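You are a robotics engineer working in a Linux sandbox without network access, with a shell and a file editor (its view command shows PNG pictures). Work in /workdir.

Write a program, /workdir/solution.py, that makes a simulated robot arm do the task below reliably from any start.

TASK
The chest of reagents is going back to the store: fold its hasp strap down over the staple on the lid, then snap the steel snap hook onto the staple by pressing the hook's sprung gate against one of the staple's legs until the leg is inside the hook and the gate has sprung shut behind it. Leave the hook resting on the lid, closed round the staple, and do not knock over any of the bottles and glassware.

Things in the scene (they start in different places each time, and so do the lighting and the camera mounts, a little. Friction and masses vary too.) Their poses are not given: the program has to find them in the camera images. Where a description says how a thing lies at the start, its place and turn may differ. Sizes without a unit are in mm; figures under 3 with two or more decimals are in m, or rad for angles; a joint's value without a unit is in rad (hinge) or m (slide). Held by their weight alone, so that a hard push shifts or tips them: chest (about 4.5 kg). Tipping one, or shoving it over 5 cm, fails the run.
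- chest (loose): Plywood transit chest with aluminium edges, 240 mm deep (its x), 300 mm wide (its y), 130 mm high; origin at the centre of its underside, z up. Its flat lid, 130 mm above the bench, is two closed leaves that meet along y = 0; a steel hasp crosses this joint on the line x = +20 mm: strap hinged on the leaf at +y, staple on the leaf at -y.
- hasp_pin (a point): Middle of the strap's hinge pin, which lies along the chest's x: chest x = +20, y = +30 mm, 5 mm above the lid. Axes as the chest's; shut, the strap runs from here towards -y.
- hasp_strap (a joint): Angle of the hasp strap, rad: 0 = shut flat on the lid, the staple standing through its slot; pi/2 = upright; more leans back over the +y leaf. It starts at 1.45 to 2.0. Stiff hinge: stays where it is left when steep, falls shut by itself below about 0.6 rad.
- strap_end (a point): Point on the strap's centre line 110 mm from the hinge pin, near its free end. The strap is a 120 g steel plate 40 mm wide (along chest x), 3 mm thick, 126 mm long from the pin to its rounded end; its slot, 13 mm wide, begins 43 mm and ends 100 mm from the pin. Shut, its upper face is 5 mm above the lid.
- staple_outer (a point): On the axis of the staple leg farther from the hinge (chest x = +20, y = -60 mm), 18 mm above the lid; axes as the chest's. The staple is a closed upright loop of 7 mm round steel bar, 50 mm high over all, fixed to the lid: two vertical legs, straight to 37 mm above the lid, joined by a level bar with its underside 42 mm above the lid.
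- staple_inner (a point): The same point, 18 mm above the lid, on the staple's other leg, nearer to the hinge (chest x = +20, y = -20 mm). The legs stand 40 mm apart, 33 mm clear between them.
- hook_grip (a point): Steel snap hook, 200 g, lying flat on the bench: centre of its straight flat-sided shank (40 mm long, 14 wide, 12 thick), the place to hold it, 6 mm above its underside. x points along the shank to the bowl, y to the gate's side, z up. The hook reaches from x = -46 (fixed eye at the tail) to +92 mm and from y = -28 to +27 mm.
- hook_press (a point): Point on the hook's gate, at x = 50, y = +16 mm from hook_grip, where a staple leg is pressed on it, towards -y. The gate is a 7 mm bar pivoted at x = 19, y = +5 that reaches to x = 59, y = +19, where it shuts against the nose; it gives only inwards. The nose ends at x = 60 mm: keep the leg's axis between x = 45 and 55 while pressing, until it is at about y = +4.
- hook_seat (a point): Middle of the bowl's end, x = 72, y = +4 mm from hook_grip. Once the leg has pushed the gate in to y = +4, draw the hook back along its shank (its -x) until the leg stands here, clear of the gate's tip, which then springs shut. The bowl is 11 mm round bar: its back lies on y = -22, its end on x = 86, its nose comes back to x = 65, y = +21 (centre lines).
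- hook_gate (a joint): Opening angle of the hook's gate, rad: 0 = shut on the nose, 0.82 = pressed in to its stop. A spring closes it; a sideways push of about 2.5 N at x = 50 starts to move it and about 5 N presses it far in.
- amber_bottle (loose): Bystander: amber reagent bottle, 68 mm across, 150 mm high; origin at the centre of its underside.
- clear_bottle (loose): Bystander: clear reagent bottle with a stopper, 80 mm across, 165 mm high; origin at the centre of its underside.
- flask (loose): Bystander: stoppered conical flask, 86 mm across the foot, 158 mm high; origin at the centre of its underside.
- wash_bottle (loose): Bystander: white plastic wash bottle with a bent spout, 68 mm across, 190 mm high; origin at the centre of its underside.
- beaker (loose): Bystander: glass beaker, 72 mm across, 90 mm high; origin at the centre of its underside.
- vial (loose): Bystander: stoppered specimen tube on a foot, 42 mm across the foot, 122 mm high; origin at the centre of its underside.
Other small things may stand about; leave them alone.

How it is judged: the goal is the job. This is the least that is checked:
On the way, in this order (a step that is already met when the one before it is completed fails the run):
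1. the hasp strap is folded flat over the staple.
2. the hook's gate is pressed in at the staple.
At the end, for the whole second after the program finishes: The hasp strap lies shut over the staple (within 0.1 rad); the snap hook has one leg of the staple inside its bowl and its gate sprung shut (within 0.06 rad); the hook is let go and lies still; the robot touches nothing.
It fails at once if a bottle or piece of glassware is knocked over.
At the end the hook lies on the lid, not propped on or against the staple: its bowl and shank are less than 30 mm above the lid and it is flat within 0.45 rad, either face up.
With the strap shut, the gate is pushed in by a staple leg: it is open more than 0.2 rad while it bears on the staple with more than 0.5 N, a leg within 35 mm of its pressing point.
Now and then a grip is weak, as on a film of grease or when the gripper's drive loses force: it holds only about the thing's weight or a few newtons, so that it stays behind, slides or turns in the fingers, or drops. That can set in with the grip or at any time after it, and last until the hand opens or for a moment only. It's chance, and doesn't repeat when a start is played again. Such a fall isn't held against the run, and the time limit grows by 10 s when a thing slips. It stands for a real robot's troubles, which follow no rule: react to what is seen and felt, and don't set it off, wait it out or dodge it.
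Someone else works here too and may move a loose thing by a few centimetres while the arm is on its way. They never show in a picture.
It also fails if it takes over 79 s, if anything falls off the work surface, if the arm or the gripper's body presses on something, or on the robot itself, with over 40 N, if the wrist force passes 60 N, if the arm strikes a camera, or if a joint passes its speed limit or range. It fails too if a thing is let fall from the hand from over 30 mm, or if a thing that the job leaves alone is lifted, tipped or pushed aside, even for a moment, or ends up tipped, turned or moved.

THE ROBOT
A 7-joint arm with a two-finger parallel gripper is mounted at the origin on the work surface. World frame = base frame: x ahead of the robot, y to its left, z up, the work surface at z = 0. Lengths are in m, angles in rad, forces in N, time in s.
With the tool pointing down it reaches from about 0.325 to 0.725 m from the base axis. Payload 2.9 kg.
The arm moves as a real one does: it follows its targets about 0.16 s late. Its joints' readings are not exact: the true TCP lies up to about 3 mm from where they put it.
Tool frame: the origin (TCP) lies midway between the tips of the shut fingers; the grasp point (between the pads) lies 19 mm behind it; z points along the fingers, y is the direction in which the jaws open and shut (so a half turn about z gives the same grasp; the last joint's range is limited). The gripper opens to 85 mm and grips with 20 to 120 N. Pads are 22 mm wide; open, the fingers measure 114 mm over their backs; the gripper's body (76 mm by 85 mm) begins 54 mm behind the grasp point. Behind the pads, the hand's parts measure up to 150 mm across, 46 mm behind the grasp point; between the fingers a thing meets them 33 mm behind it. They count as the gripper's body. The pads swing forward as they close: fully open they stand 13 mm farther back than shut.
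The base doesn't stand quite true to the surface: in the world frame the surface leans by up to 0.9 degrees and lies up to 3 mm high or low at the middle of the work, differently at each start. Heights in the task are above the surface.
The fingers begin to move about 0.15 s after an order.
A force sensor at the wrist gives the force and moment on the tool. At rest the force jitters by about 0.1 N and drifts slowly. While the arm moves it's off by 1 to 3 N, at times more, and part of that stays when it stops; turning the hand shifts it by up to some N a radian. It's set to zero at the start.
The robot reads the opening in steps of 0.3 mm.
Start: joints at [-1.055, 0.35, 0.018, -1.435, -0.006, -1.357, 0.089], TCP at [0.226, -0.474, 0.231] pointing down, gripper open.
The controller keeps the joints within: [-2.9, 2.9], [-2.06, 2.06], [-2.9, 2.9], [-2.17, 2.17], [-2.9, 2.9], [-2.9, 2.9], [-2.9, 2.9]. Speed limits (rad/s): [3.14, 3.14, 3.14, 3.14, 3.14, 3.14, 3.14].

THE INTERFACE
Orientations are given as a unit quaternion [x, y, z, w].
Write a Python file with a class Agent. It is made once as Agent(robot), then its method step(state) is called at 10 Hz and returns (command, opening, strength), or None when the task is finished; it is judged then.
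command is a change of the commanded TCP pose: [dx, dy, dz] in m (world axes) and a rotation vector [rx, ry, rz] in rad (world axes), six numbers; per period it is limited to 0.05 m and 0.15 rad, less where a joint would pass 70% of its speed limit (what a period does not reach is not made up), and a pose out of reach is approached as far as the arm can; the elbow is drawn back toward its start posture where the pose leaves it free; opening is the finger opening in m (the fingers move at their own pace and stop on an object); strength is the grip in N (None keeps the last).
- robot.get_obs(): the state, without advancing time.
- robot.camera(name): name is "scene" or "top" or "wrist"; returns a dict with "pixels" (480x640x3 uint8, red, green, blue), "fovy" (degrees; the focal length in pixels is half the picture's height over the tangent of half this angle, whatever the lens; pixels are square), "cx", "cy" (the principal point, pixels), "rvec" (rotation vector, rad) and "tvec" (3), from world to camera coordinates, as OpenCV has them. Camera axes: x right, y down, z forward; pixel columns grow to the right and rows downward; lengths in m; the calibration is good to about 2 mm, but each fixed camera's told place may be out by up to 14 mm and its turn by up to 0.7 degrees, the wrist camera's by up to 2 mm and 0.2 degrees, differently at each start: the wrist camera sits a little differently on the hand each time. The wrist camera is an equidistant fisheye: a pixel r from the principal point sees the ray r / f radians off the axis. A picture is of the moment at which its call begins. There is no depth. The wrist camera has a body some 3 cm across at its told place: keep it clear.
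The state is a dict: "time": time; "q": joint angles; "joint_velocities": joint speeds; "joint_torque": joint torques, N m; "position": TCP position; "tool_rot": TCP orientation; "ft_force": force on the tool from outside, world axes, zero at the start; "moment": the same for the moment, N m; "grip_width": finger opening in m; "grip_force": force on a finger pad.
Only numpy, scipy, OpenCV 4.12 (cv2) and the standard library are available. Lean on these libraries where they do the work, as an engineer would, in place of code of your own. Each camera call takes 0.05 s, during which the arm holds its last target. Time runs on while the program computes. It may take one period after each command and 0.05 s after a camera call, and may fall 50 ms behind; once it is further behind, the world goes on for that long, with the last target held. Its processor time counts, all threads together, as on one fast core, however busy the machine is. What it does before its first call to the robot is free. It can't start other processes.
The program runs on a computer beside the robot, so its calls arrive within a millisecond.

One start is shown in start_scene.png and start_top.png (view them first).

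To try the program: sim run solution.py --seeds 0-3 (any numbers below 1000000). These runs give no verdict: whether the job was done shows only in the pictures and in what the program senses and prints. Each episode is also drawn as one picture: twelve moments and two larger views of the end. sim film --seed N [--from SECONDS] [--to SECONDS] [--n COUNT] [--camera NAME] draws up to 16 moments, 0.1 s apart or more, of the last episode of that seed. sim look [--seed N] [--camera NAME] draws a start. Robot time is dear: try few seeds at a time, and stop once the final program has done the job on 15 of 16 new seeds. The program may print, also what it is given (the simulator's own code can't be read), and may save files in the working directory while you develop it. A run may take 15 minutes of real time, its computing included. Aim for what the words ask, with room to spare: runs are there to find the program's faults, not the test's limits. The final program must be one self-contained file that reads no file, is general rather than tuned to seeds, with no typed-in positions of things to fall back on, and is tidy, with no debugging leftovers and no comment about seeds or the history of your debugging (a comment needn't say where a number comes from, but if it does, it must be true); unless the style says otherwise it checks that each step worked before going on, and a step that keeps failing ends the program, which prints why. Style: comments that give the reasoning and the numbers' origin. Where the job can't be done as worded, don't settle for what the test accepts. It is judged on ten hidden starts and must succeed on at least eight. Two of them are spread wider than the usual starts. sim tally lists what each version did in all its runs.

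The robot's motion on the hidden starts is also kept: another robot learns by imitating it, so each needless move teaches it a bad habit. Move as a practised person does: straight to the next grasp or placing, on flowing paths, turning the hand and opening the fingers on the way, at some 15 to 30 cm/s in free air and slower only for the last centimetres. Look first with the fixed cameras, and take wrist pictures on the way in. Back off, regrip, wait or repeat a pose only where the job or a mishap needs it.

View /workdir/start_scene.png

View /workdir/start_top.png

```bash
cd /workdir; ls -la; sim --help; sim run --help; sim look --help; sim film --help; nproc; python3 -c "import cv2,scipy,numpy;print(cv2.__version__,scipy.__version__,numpy.__version__)"; pip list 2>/dev/null
```

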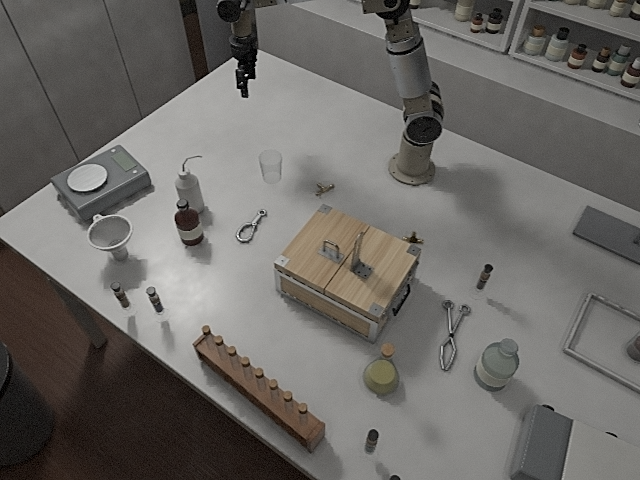

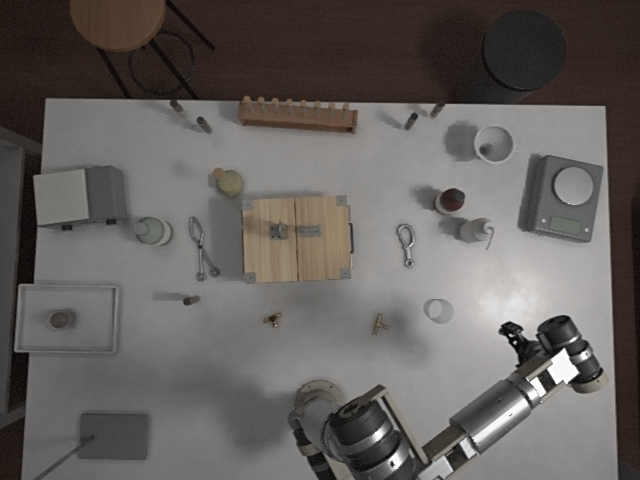

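```text
total 848
drwxr-xr-x  3 agent agent   4096 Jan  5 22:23 .
drwxr-xr-x 23 root  root    4096 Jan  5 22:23 ..
drwxr-xr-x  2 agent agent   4096 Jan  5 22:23 pics
-rw-r--r--  1 agent agent 456235 Jan  1  1970 start_scene.png
-rw-r--r--  1 agent agent 393482 Jan  1  1970 start_top.png
usage: sim [-h] {run,look,film,tally} ...

positional arguments:
  {run,look,film,tally}

options:
  -h, --help            show this help message and exit
usage: sim run [-h] [--seeds SEEDS] [--film] program

positional arguments:
  program

options:
  -h, --help     show this help message and exit
  --seeds SEEDS
  --film
usage: sim look [-h] [--seed SEED] [--camera CAMERA]

options:
  -h, --help       show this help message and exit
  --seed SEED
  --camera CAMERA
usage: sim film [-h] [--seed SEED] [--from START] [--to STOP] [--n N]
                [--camera CAMERA]

options:
  -h, --help       show this help message and exit
  --seed SEED
  --from START
  --to STOP
  --n N
  --camera CAMERA
4
4.12.0 1.16.1 2.3.5
```

```bash
cd /workdir; for s in 0 1 2 3 4 5; do sim look --seed $s --camera top; done; sim look --seed 0 --camera wrist; sim look --seed 1; ls pics; sim tally
```

```text
picture: /workdir/pics/look_1.png
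picture: /workdir/pics/look_2.png
picture: /workdir/pics/look_3.png
picture: /workdir/pics/look_4.png
picture: /workdir/pics/look_5.png
picture: /workdir/pics/look_6.png
picture: /workdir/pics/look_7.png
picture: /workdir/pics/look_8.png
look_1.png
look_2.png
look_3.png
look_4.png
look_5.png
look_6.png
look_7.png
look_8.png
no runs yet
```

```bash
cd /workdir; python3 -c "
import cv2,numpy as np
I=[cv2.imread(f'pics/look_{i}.png') for i in range(1,9)]
print([i.shape for i in I])
I=[cv2.resize(i,(640,480)) for i in I]
cv2.imwrite('m.png',np.vstack([np.hstack(I[0:3]),np.hstack(I[3:6]),np.hstack([I[6],I[7],I[7]*0])]))"
```

View /workdir/m.png

```text
[(480, 640, 3), (480, 640, 3), (480, 640, 3), (480, 640, 3), (480, 640, 3), (480, 640, 3), (480, 640, 3), (480, 640, 3)]
```

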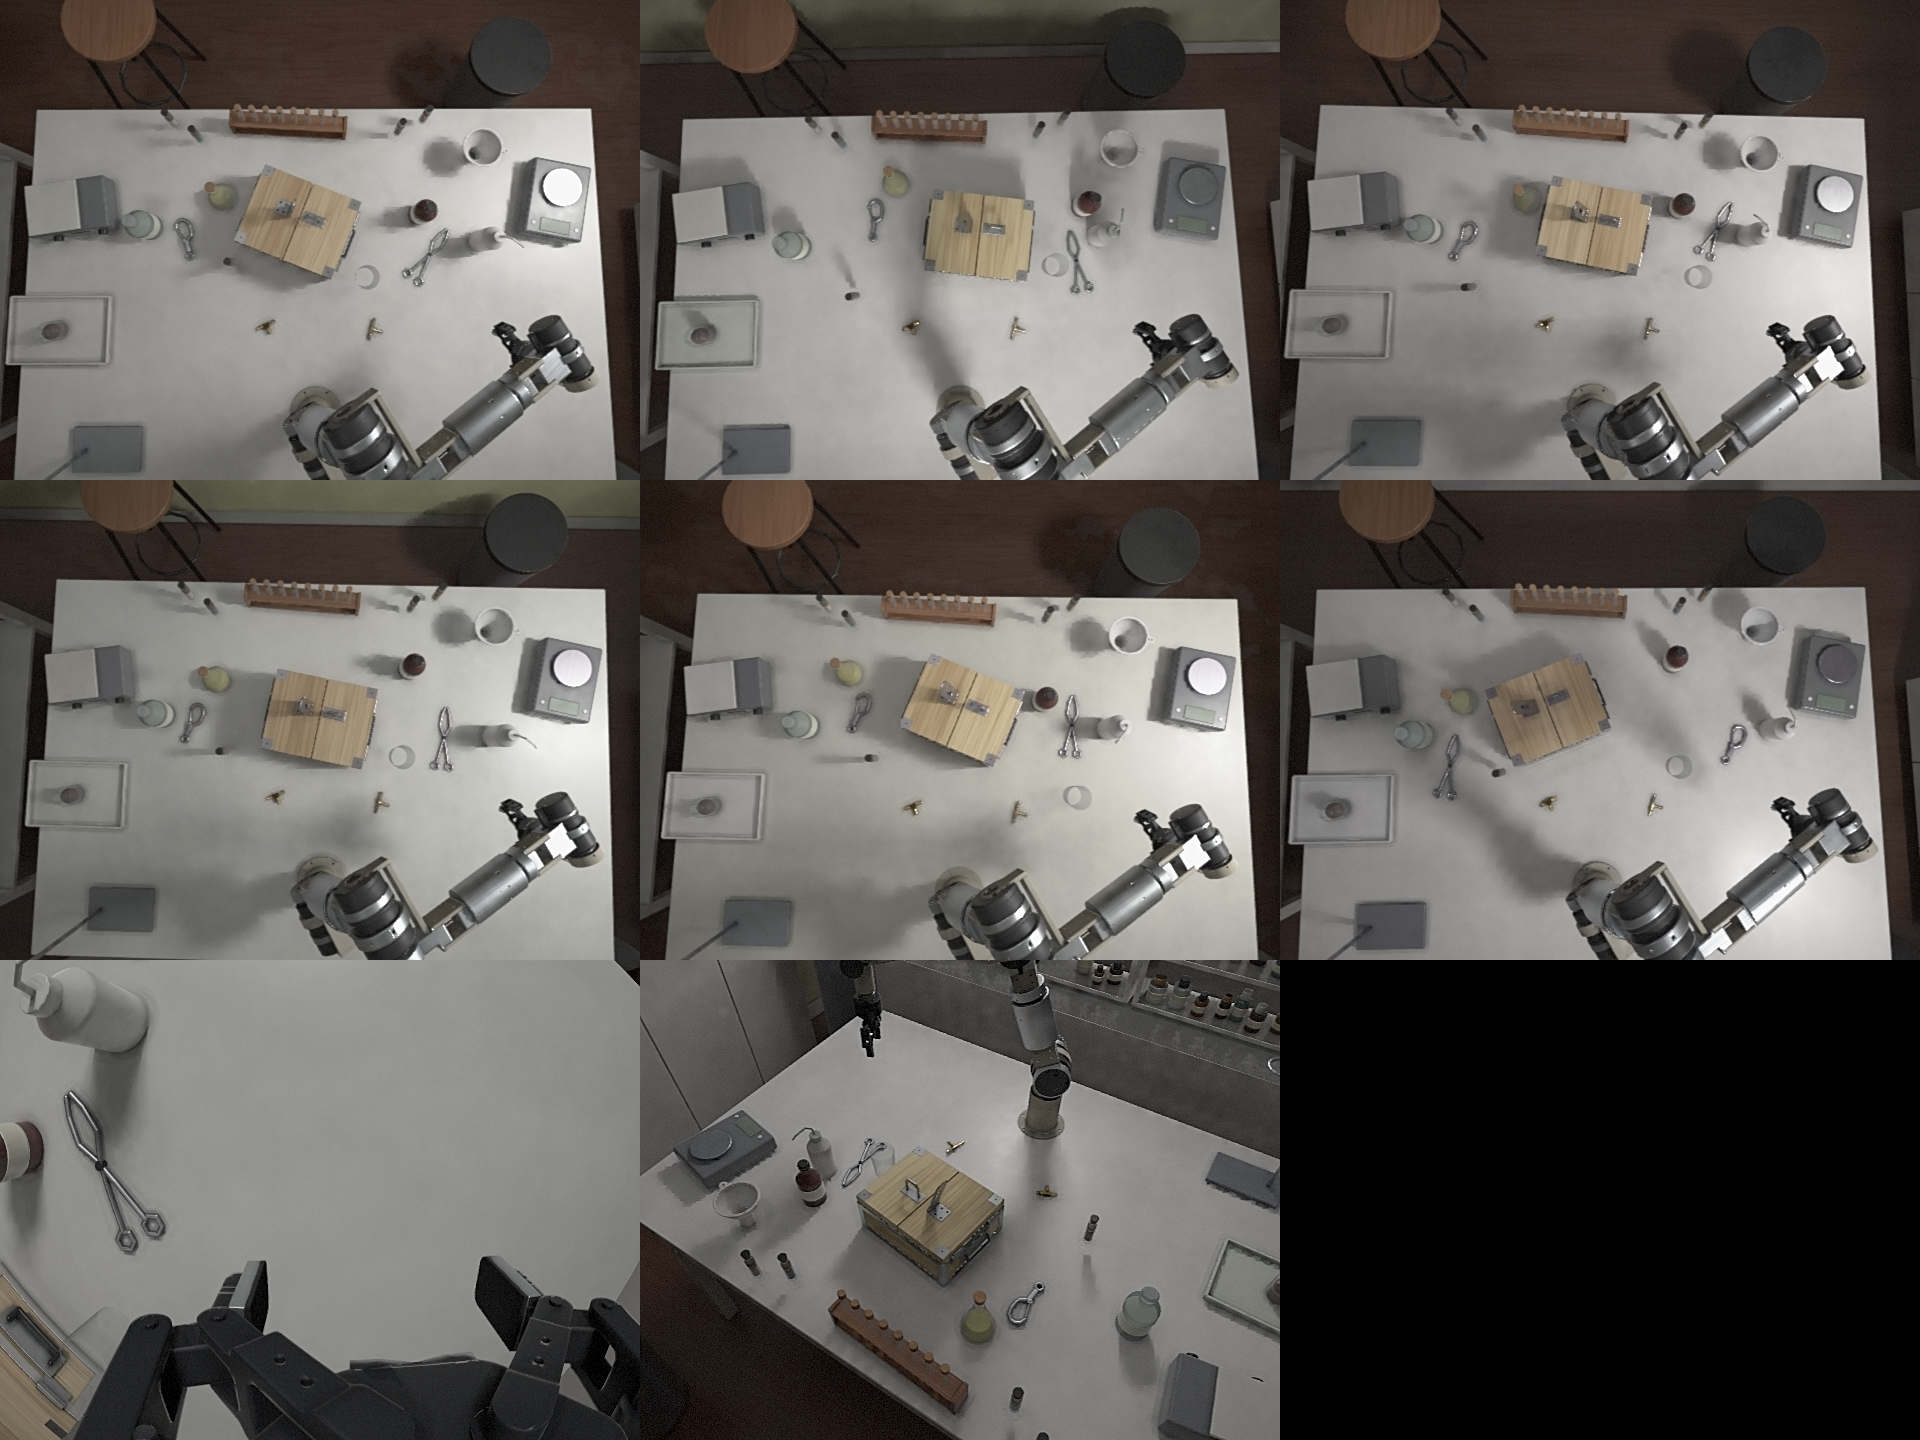

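```bash
cd /workdir; mkdir -p d; cat > grab.py <<'E'
import pickle,time,numpy as np,cv2
from scipy.spatial.transform import Rotation as R
class Agent:
    def __init__(s,r): s.r=r
    def step(s,st):
        d={n:s.r.camera(n) for n in('top','scene','wrist')}; d['st']=st
        k=int(d['top']['tvec'][0]*1e6)
        pickle.dump(d,open(f'd/start_{k}.pkl','wb')); print(k,st)
        for n in('top','scene','wrist'):
            c=d[n];Rc=cv2.Rodrigues(np.array(c['rvec']))[0];p=-Rc.T@np.array(c['tvec'])
            print(n,c['fovy'],c['cx'],c['cy'],p,Rc.round(3).tolist())
        T=R.from_quat(st['tool_rot']).as_matrix();print(T.round(3),T.T@(p-st['position']),(T.T@Rc.T).round(3))
E
sim run grab.py --seeds 0-5; ls d
```

```bash
cd /workdir; for s in $(seq 6 29); do sim look --seed $s --camera top; done >/dev/null; ls pics; python3 -c "
import cv2,numpy as np,glob
F=sorted(glob.glob('pics/look_*.png'),key=lambda f:int(f[10:-4]))[-24:]
I=[cv2.imread(f)[110:350,100:520] for f in F]
cv2.imwrite('m.png',np.vstack([np.hstack(I[i:i+4]) for i in range(0,24,4)]))"
```

View /workdir/m.png

```text
seed 0: ran (1.45 s)
  peaks (forces smoothed over 0.04 s; joint_speed as a share of its limit): {'wrist_N': 0.11, 'joint_speed': 0.0}
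  printed:
    4841 {'time': 0.0, 'q': array([-1.05103997e+00,  3.49787131e-01,  2.22603247e-02, -1.43475049e+00,
           -1.14597630e-03, -1.35696809e+00,  9.06835217e-02]), 'joint_velocities': array([ 0.00060707, -0.00112802,  0.00034188,  0.00084025,  0.00101585,
            0.00139889,  0.00017095]), 'joint_torque': array([-4.97435658e-01, -3.47957922e+01, -1.52045818e+00,  1.72946156e+01,
           -1.14254299e+00, -8.44675691e-03,  1.49760718e-02]), 'position': array([ 0.23118204, -0.47150362,  0.23076677]), 'tool_rot': array([ 0.84710634, -0.53141345,  0.00154768, -0.00286366]), 'ft_force': array([0., 0., 0.]), 'moment': array([-0.00348258, -0.00225266, -0.00523835]), 'grip_force': 0.0, 'grip_width': 0.085536}
    top 60.40399634122108 315.79384871814085 236.4710857356272 [ 0.42406291 -0.00962899  1.29983984] [[-0.013, -1.0, -0.007], [-0.996, 0.014, -0.09], [0.09, 0.006, -0.996]]
    scene 49.80520526135788 322.92594696513623 240.63128938420562 [1.18349265 0.45018435 1.20274215] [[-0.559, 0.829, 0.021], [0.648, 0.453, -0.612], [-0.517, -0.329, -0.791]]
    wrist 65.70646984690485 319.7835604734998 240.4680754794066 [ 0.27907531 -0.52341823  0.37316229] [[-0.9, -0.435, -0.006], [-0.421, 0.868, 0.264], [-0.11, 0.241, -0.964]]
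    [[ 0.435 -0.9    0.006]
     [-0.9   -0.435  0.003]
     [-0.    -0.006 -1.   ]] [ 0.06752349 -0.02145192 -0.14228764] [[ 0.    -0.965 -0.264]
     [ 1.     0.     0.   ]
     [-0.    -0.264  0.965]]
seed 1: ran (1.45 s)
  peaks (forces smoothed over 0.04 s; joint_speed as a share of its limit): {'wrist_N': 0.21, 'joint_speed': 0.01}
  printed:
    31457 {'time': 0.0, 'q': array([-1.05924902,  0.34980973,  0.02220047, -1.44132156, -0.00594339,
           -1.35585034,  0.0901478 ]), 'joint_velocities': array([-0.0073805 , -0.00010156, -0.00413502,  0.00170635, -0.00052174,
            0.00133075,  0.00084715]), 'joint_torque': array([-6.43490935e-02, -3.47704551e+01, -1.31786688e+00,  1.23497835e+01,
           -2.12266673e+00, -2.71594066e-02,  1.47465174e-02]), 'position': array([ 0.22491397, -0.47223978,  0.22852902]), 'tool_rot': array([ 0.84533083, -0.53423585, -0.00194777, -0.00201379]), 'ft_force': array([0., 0., 0.]), 'moment': array([ 0.00516926, -0.01182702,  0.00349914]), 'grip_force': 0.0, 'grip_width': 0.085536}
    top 60.40399634122108 315.79384871814085 236.4710857356272 [0.41175298 0.0155772  1.3138672 ] [[-0.02, -1.0, -0.006], [-0.996, 0.021, -0.087], [0.087, 0.004, -0.996]]
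    scene 49.80520526135788 322.92594696513623 240.63128938420562 [1.20408304 0.4398194  1.14308032] [[-0.535, 0.844, 0.013], [0.654, 0.424, -0.626], [-0.535, -0.327, -0.779]]
    wrist 65.70646984690485 319.7835604734998 240.4680754794066 [ 0.27352023 -0.52473264  0.3704592 ] [[-0.903, -0.429, -0.001], [-0.414, 0.87, 0.269], [-0.115, 0.244, -0.963]]
    [[ 0.429 -0.903 -0.001]
     [-0.903 -0.429  0.005]
     [-0.005 -0.001 -1.   ]] [ 0.06749968 -0.02156132 -0.14227139] [[ 0.    -0.965 -0.264]
     [ 1.     0.     0.   ]
     [-0.    -0.264  0.965]]
seed 2: ran (1.45 s)
  peaks (forces smoothed over 0.04 s; joint_speed as a share of its limit): {'wrist_N': 0.18, 'joint_speed': 0.0}
  printed:
    -9407 {'time': 0.0, 'q': array([-1.05087097e+00,  3.54673364e-01,  2.22898111e-02, -1.43475739e+00,
           -1.17058922e-03, -1.35782921e+00,  9.08676075e-02]), 'joint_velocities': array([-0.00241775,  0.00038571, -0.00077891,  0.00087326,  0.00031872,
           -0.00013607,  0.00054477]), 'joint_torque': array([-2.28312793e-01, -2.31191180e+01, -1.58148464e+00,  1.72583053e+01,
           -1.12980679e+00, -1.08629512e-02, -2.57614311e-03]), 'position': array([ 0.23113327, -0.4712377 ,  0.22820508]), 'tool_rot': array([ 0.8471042 , -0.53140925, -0.00099791, -0.00420511]), 'ft_force': array([0., 0., 0.]), 'moment': array([ 0.00130186,  0.00679189, -0.00369912]), 'grip_force': 0.0, 'grip_width': 0.085536}
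    top 60.40399634122108 315.79384871814085 236.4710857356272 [0.41021355 0.01332511 1.32767653] [[0.011, -1.0, 0.014], [-0.995, -0.012, -0.101], [0.101, -0.013, -0.995]]
    scene 49.80520526135788 322.92594696513623 240.63128938420562 [1.19620856 0.46195578 1.17941272] [[-0.554, 0.832, -0.002], [0.656, 0.435, -0.617], [-0.512, -0.343, -0.787]]
    wrist 65.70646984690485 319.7835604734998 240.4680754794066 [ 0.27942354 -0.5238587   0.37017385] [[-0.9, -0.435, -0.006], [-0.42, 0.866, 0.27], [-0.113, 0.245, -0.963]]
    [[ 0.435 -0.9    0.003]
     [-0.9   -0.435  0.008]
     [-0.006 -0.006 -1.   ]] [ 0.06751692 -0.02143862 -0.14225999] [[ 0.    -0.965 -0.264]
     [ 1.    -0.     0.   ]
     [-0.    -0.264  0.965]]
seed 3: ran (1.45 s)
  peaks (forces smoothed over 0.04 s; joint_speed as a share of its limit): {'wrist_N': 0.46, 'joint_speed': 0.01}
  printed:
    6883 {'time': 0.0, 'q': array([-1.05109416,  0.34980412,  0.02219414, -1.43475132, -0.00605706,
           -1.35590658,  0.09114808]), 'joint_velocities': array([-0.00442499, -0.00053189,  0.00046151,  0.00037428,  0.00078348,
           -0.00066902,  0.00013651]), 'joint_torque': array([-7.41933369e-01, -3.51534256e+01, -1.70445927e+00,  1.72255146e+01,
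           -2.23166304e+00, -3.01381216e-02,  1.81443436e-02]), 'position': array([ 0.23003717, -0.47263215,  0.23100658]), 'tool_rot': array([ 8.47232547e-01, -5.31221170e-01,  9.23379498e-04, -4.77426242e-04]), 'ft_force': array([0., 0., 0.]), 'moment': array([-0.00344037, -0.00478273, -0.00731362]), 'grip_force': 0.0, 'grip_width': 0.085536}
    top 60.40399634122108 315.79384871814085 236.4710857356272 [0.407162   0.00593039 1.32161232] [[0.024, -1.0, -0.008], [-0.997, -0.023, -0.08], [0.08, 0.01, -0.997]]
    scene 49.80520526135788 322.92594696513623 240.63128938420562 [1.18415628 0.45407932 1.18588847] [[-0.554, 0.833, -0.013], [0.665, 0.433, -0.608], [-0.501, -0.345, -0.794]]
    wrist 65.70646984690485 319.7835604734998 240.4680754794066 [ 0.27862967 -0.52395553  0.37340646] [[-0.9, -0.436, -0.001], [-0.421, 0.868, 0.263], [-0.113, 0.237, -0.965]]
    [[ 0.436 -0.9    0.002]
     [-0.9   -0.436 -0.   ]
     [ 0.001 -0.002 -1.   ]] [ 0.06751583 -0.02163784 -0.14229006] [[ 0.    -0.965 -0.264]
     [ 1.     0.     0.   ]
     [-0.    -0.264  0.965]]
seed 4: ran (1.45 s)
  peaks (forces smoothed over 0.04 s; joint_speed as a share of its limit): {'wrist_N': 0.32, 'joint_speed': 0.0}
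  printed:
    21633 {'time': 0.0, 'q': array([-1.05929897e+00,  3.49827585e-01,  2.21637129e-02, -1.44129659e+00,
           -1.09487411e-03, -1.35580266e+00,  9.02822630e-02]), 'joint_velocities': array([-3.53981138e-03, -1.31338368e-03, -2.62754906e-03, -5.27689339e-04,
           -1.08638308e-04, -3.17723435e-04,  2.49869787e-05]), 'joint_torque': array([ 2.12288300e-01, -3.49956335e+01, -1.36985175e+00,  1.23408592e+01,
           -1.15423362e+00, -2.50689717e-02, -6.52867141e-03]), 'position': array([ 0.22613409, -0.47147672,  0.2282873 ]), 'tool_rot': array([ 0.84498838, -0.53476826, -0.00084745, -0.00410277]), 'ft_force': array([0., 0., 0.]), 'moment': array([ 0.01358445, -0.00975692,  0.01458814]), 'grip_force': 0.0, 'grip_width': 0.085536}
    top 60.40399634122108 315.79384871814085 236.4710857356272 [0.41119084 0.00448144 1.31416115] [[0.008, -1.0, -0.016], [-0.995, -0.006, -0.095], [0.095, 0.016, -0.995]]
    scene 49.80520526135788 322.92594696513623 240.63128938420562 [1.20796866 0.4848722  1.17880909] [[-0.538, 0.843, -0.001], [0.645, 0.411, -0.644], [-0.543, -0.348, -0.765]]
    wrist 65.70646984690485 319.7835604734998 240.4680754794066 [ 0.27406906 -0.5243687   0.37028432] [[-0.904, -0.428, -0.006], [-0.414, 0.87, 0.27], [-0.11, 0.246, -0.963]]
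    [[ 0.428 -0.904  0.003]
     [-0.904 -0.428  0.008]
     [-0.006 -0.006 -1.   ]] [ 0.06749238 -0.02153881 -0.14226501] [[ 0.    -0.965 -0.264]
     [ 1.     0.     0.   ]
     [-0.    -0.264  0.965]]
seed 5: ran (1.45 s)
  peaks (forces smoothed over 0.04 s; joint_speed as a share of its limit): {'wrist_N': 0.21, 'joint_speed': 0.0}
  printed:
    9596 {'time': 0.0, 'q': array([-1.05093975,  0.35465302,  0.02230645, -1.43482012, -0.00617849,
           -1.35876841,  0.09080854]), 'joint_velocities': array([-0.00384258, -0.00053526, -0.00043714,  0.00096652, -0.02357753,
           -0.00134295, -0.00068406]), 'joint_torque': array([-1.97893484e-01, -2.30484275e+01, -1.16762718e+00,  1.73087940e+01,
           -2.06904621e+00,  3.67595498e-02,  2.16169972e-02]), 'position': array([ 0.22966117, -0.47181657,  0.22844449]), 'tool_rot': array([ 0.84739389, -0.53095394, -0.00253922, -0.00224731]), 'ft_force': array([0., 0., 0.]), 'moment': array([-0.00114804,  0.00307295,  0.00492596]), 'grip_force': 0.0, 'grip_width': 0.085536}
    top 60.40399634122108 315.79384871814085 236.4710857356272 [0.41171868 0.0063636  1.30045486] [[-0.021, -1.0, 0.004], [-0.996, 0.021, -0.086], [0.086, -0.006, -0.996]]
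    scene 49.80520526135788 322.92594696513623 240.63128938420562 [1.19375874 0.43709764 1.1851245 ] [[-0.582, 0.813, 0.023], [0.632, 0.47, -0.616], [-0.512, -0.344, -0.787]]
    wrist 65.70646984690485 319.7835604734998 240.4680754794066 [ 0.27868236 -0.52419042  0.37030984] [[-0.9, -0.436, -0.0], [-0.42, 0.866, 0.27], [-0.118, 0.243, -0.963]]
    [[ 0.436 -0.9   -0.002]
     [-0.9   -0.436  0.007]
     [-0.007 -0.001 -1.   ]] [ 0.0675604  -0.02142661 -0.14229677] [[ 0.    -0.965 -0.264]
     [ 1.    -0.     0.001]
     [-0.001 -0.264  0.965]]
6 run
start_-9407.pkl
start_21633.pkl
start_31457.pkl
start_4841.pkl
start_6883.pkl
start_9596.pkl
```

```text
look_1.png
look_10.png
look_11.png
look_12.png
look_13.png
look_14.png
look_15.png
look_16.png
look_17.png
look_18.png
look_19.png
look_2.png
look_20.png
look_21.png
look_22.png
look_23.png
look_24.png
look_25.png
look_26.png
look_27.png
look_28.png
look_29.png
look_3.png
look_30.png
look_31.png
look_32.png
look_4.png
look_5.png
look_6.png
look_7.png
look_8.png
look_9.png
```

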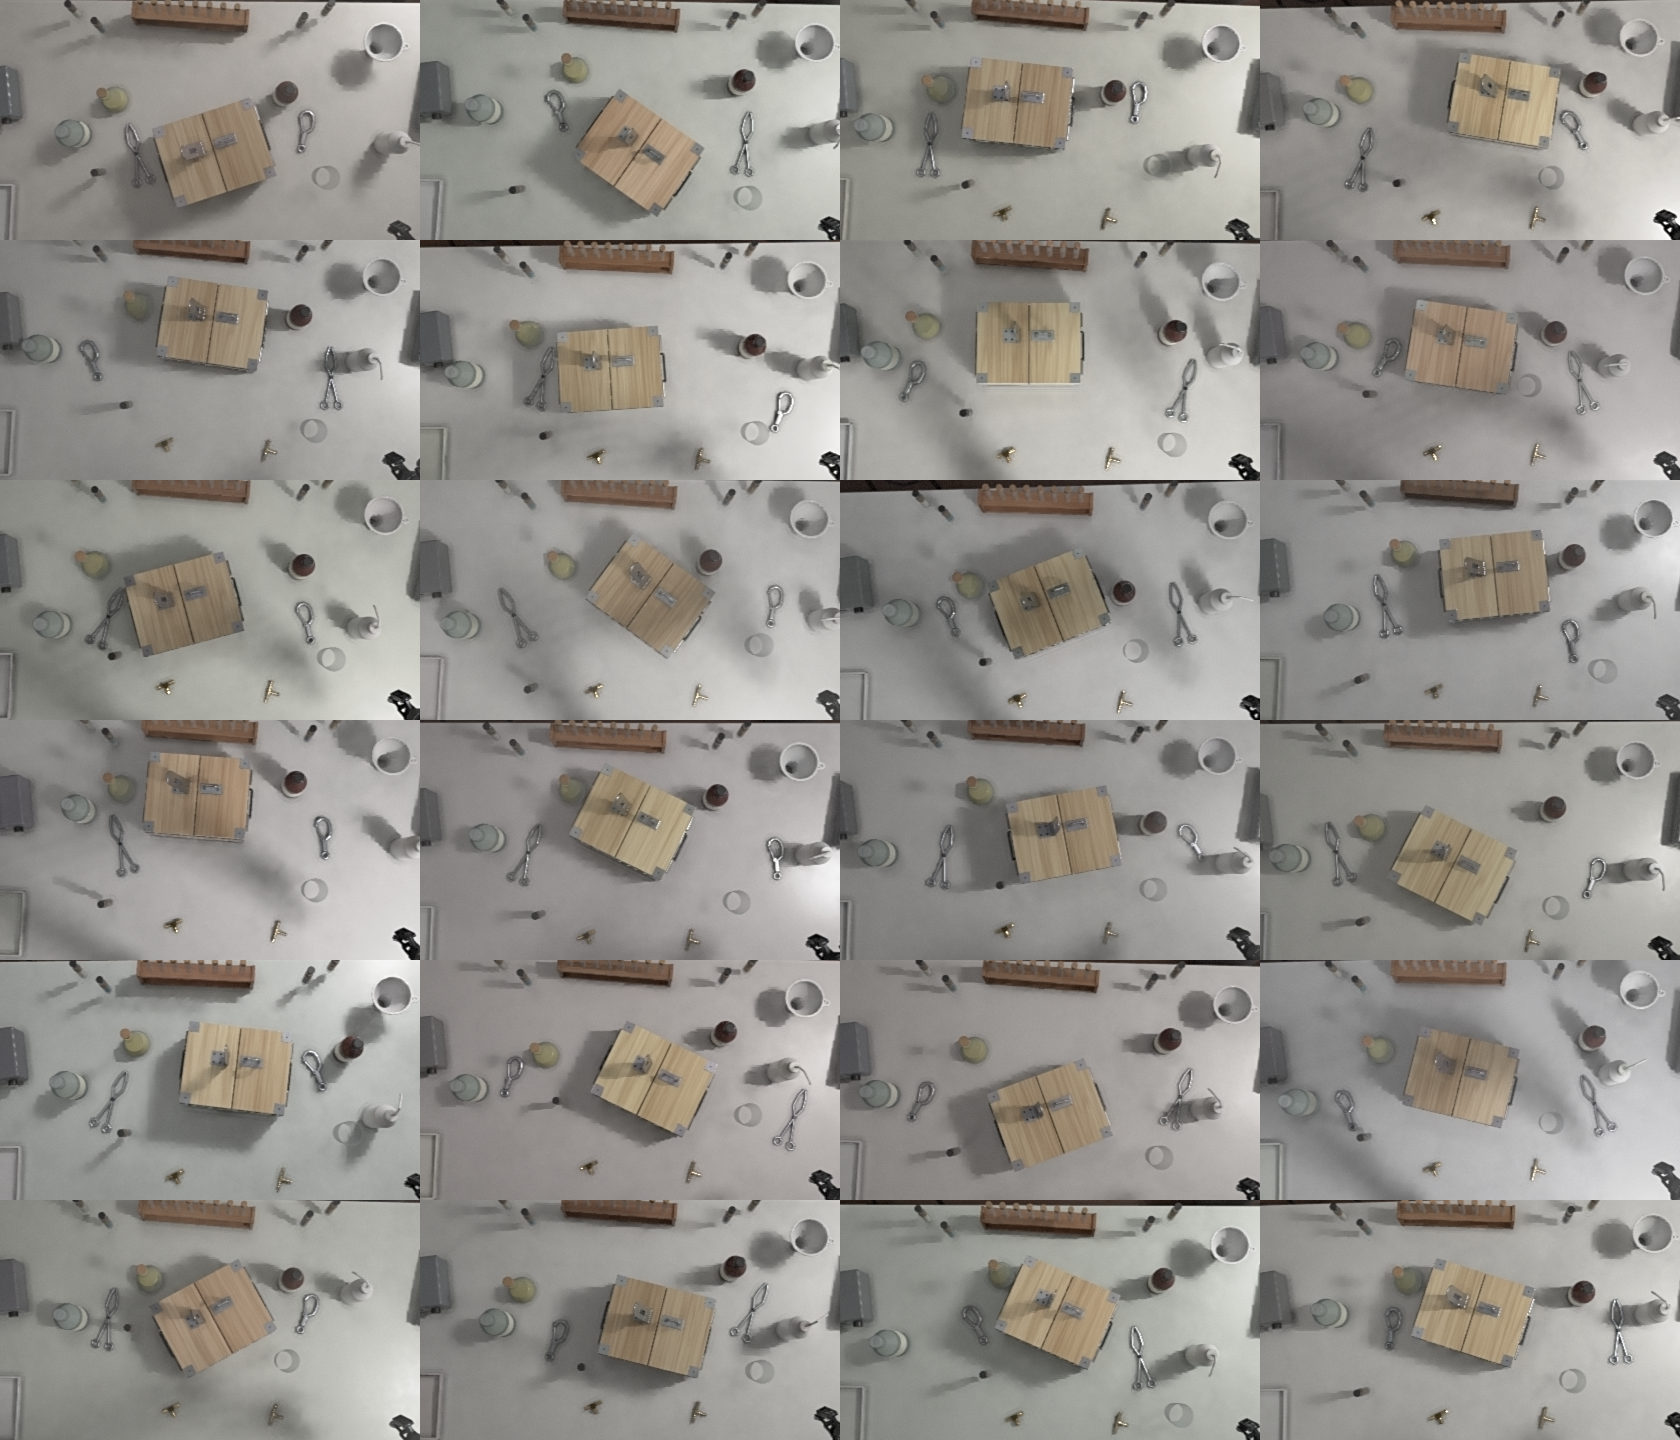

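```bash
cd /workdir; mkdir -p top; for i in 0 1 2 3 4 5; do cp pics/look_$((i+1)).png top/$i.png; done; for s in $(seq 6 29); do cp pics/look_$((s+3)).png top/$s.png; done; python3 -c "
import cv2,numpy as np
L=[(8,1137-840,107),(9,1577-1260,135),(11,780-420,417-240),(13,1383-1260,362-240),(19,776-420,865-720),(20,1192-840,845-720),(22,317,1078-960),(25,1348-1260,1115-960)]
I=[cv2.resize(cv2.imread(f'top/{s}.png')[y+110-55:y+110+55,x+100-55:x+100+55],None,fx=4,fy=4,interpolation=cv2.INTER_CUBIC) for s,x,y in L]
for i in I: cv2.circle(i,(220,220),int(70/3.18*4),(0,0,255))
cv2.imwrite('m.png',np.vstack([np.hstack(I[i:i+4]) for i in range(0,8,4)]))"
```

View /workdir/m.png

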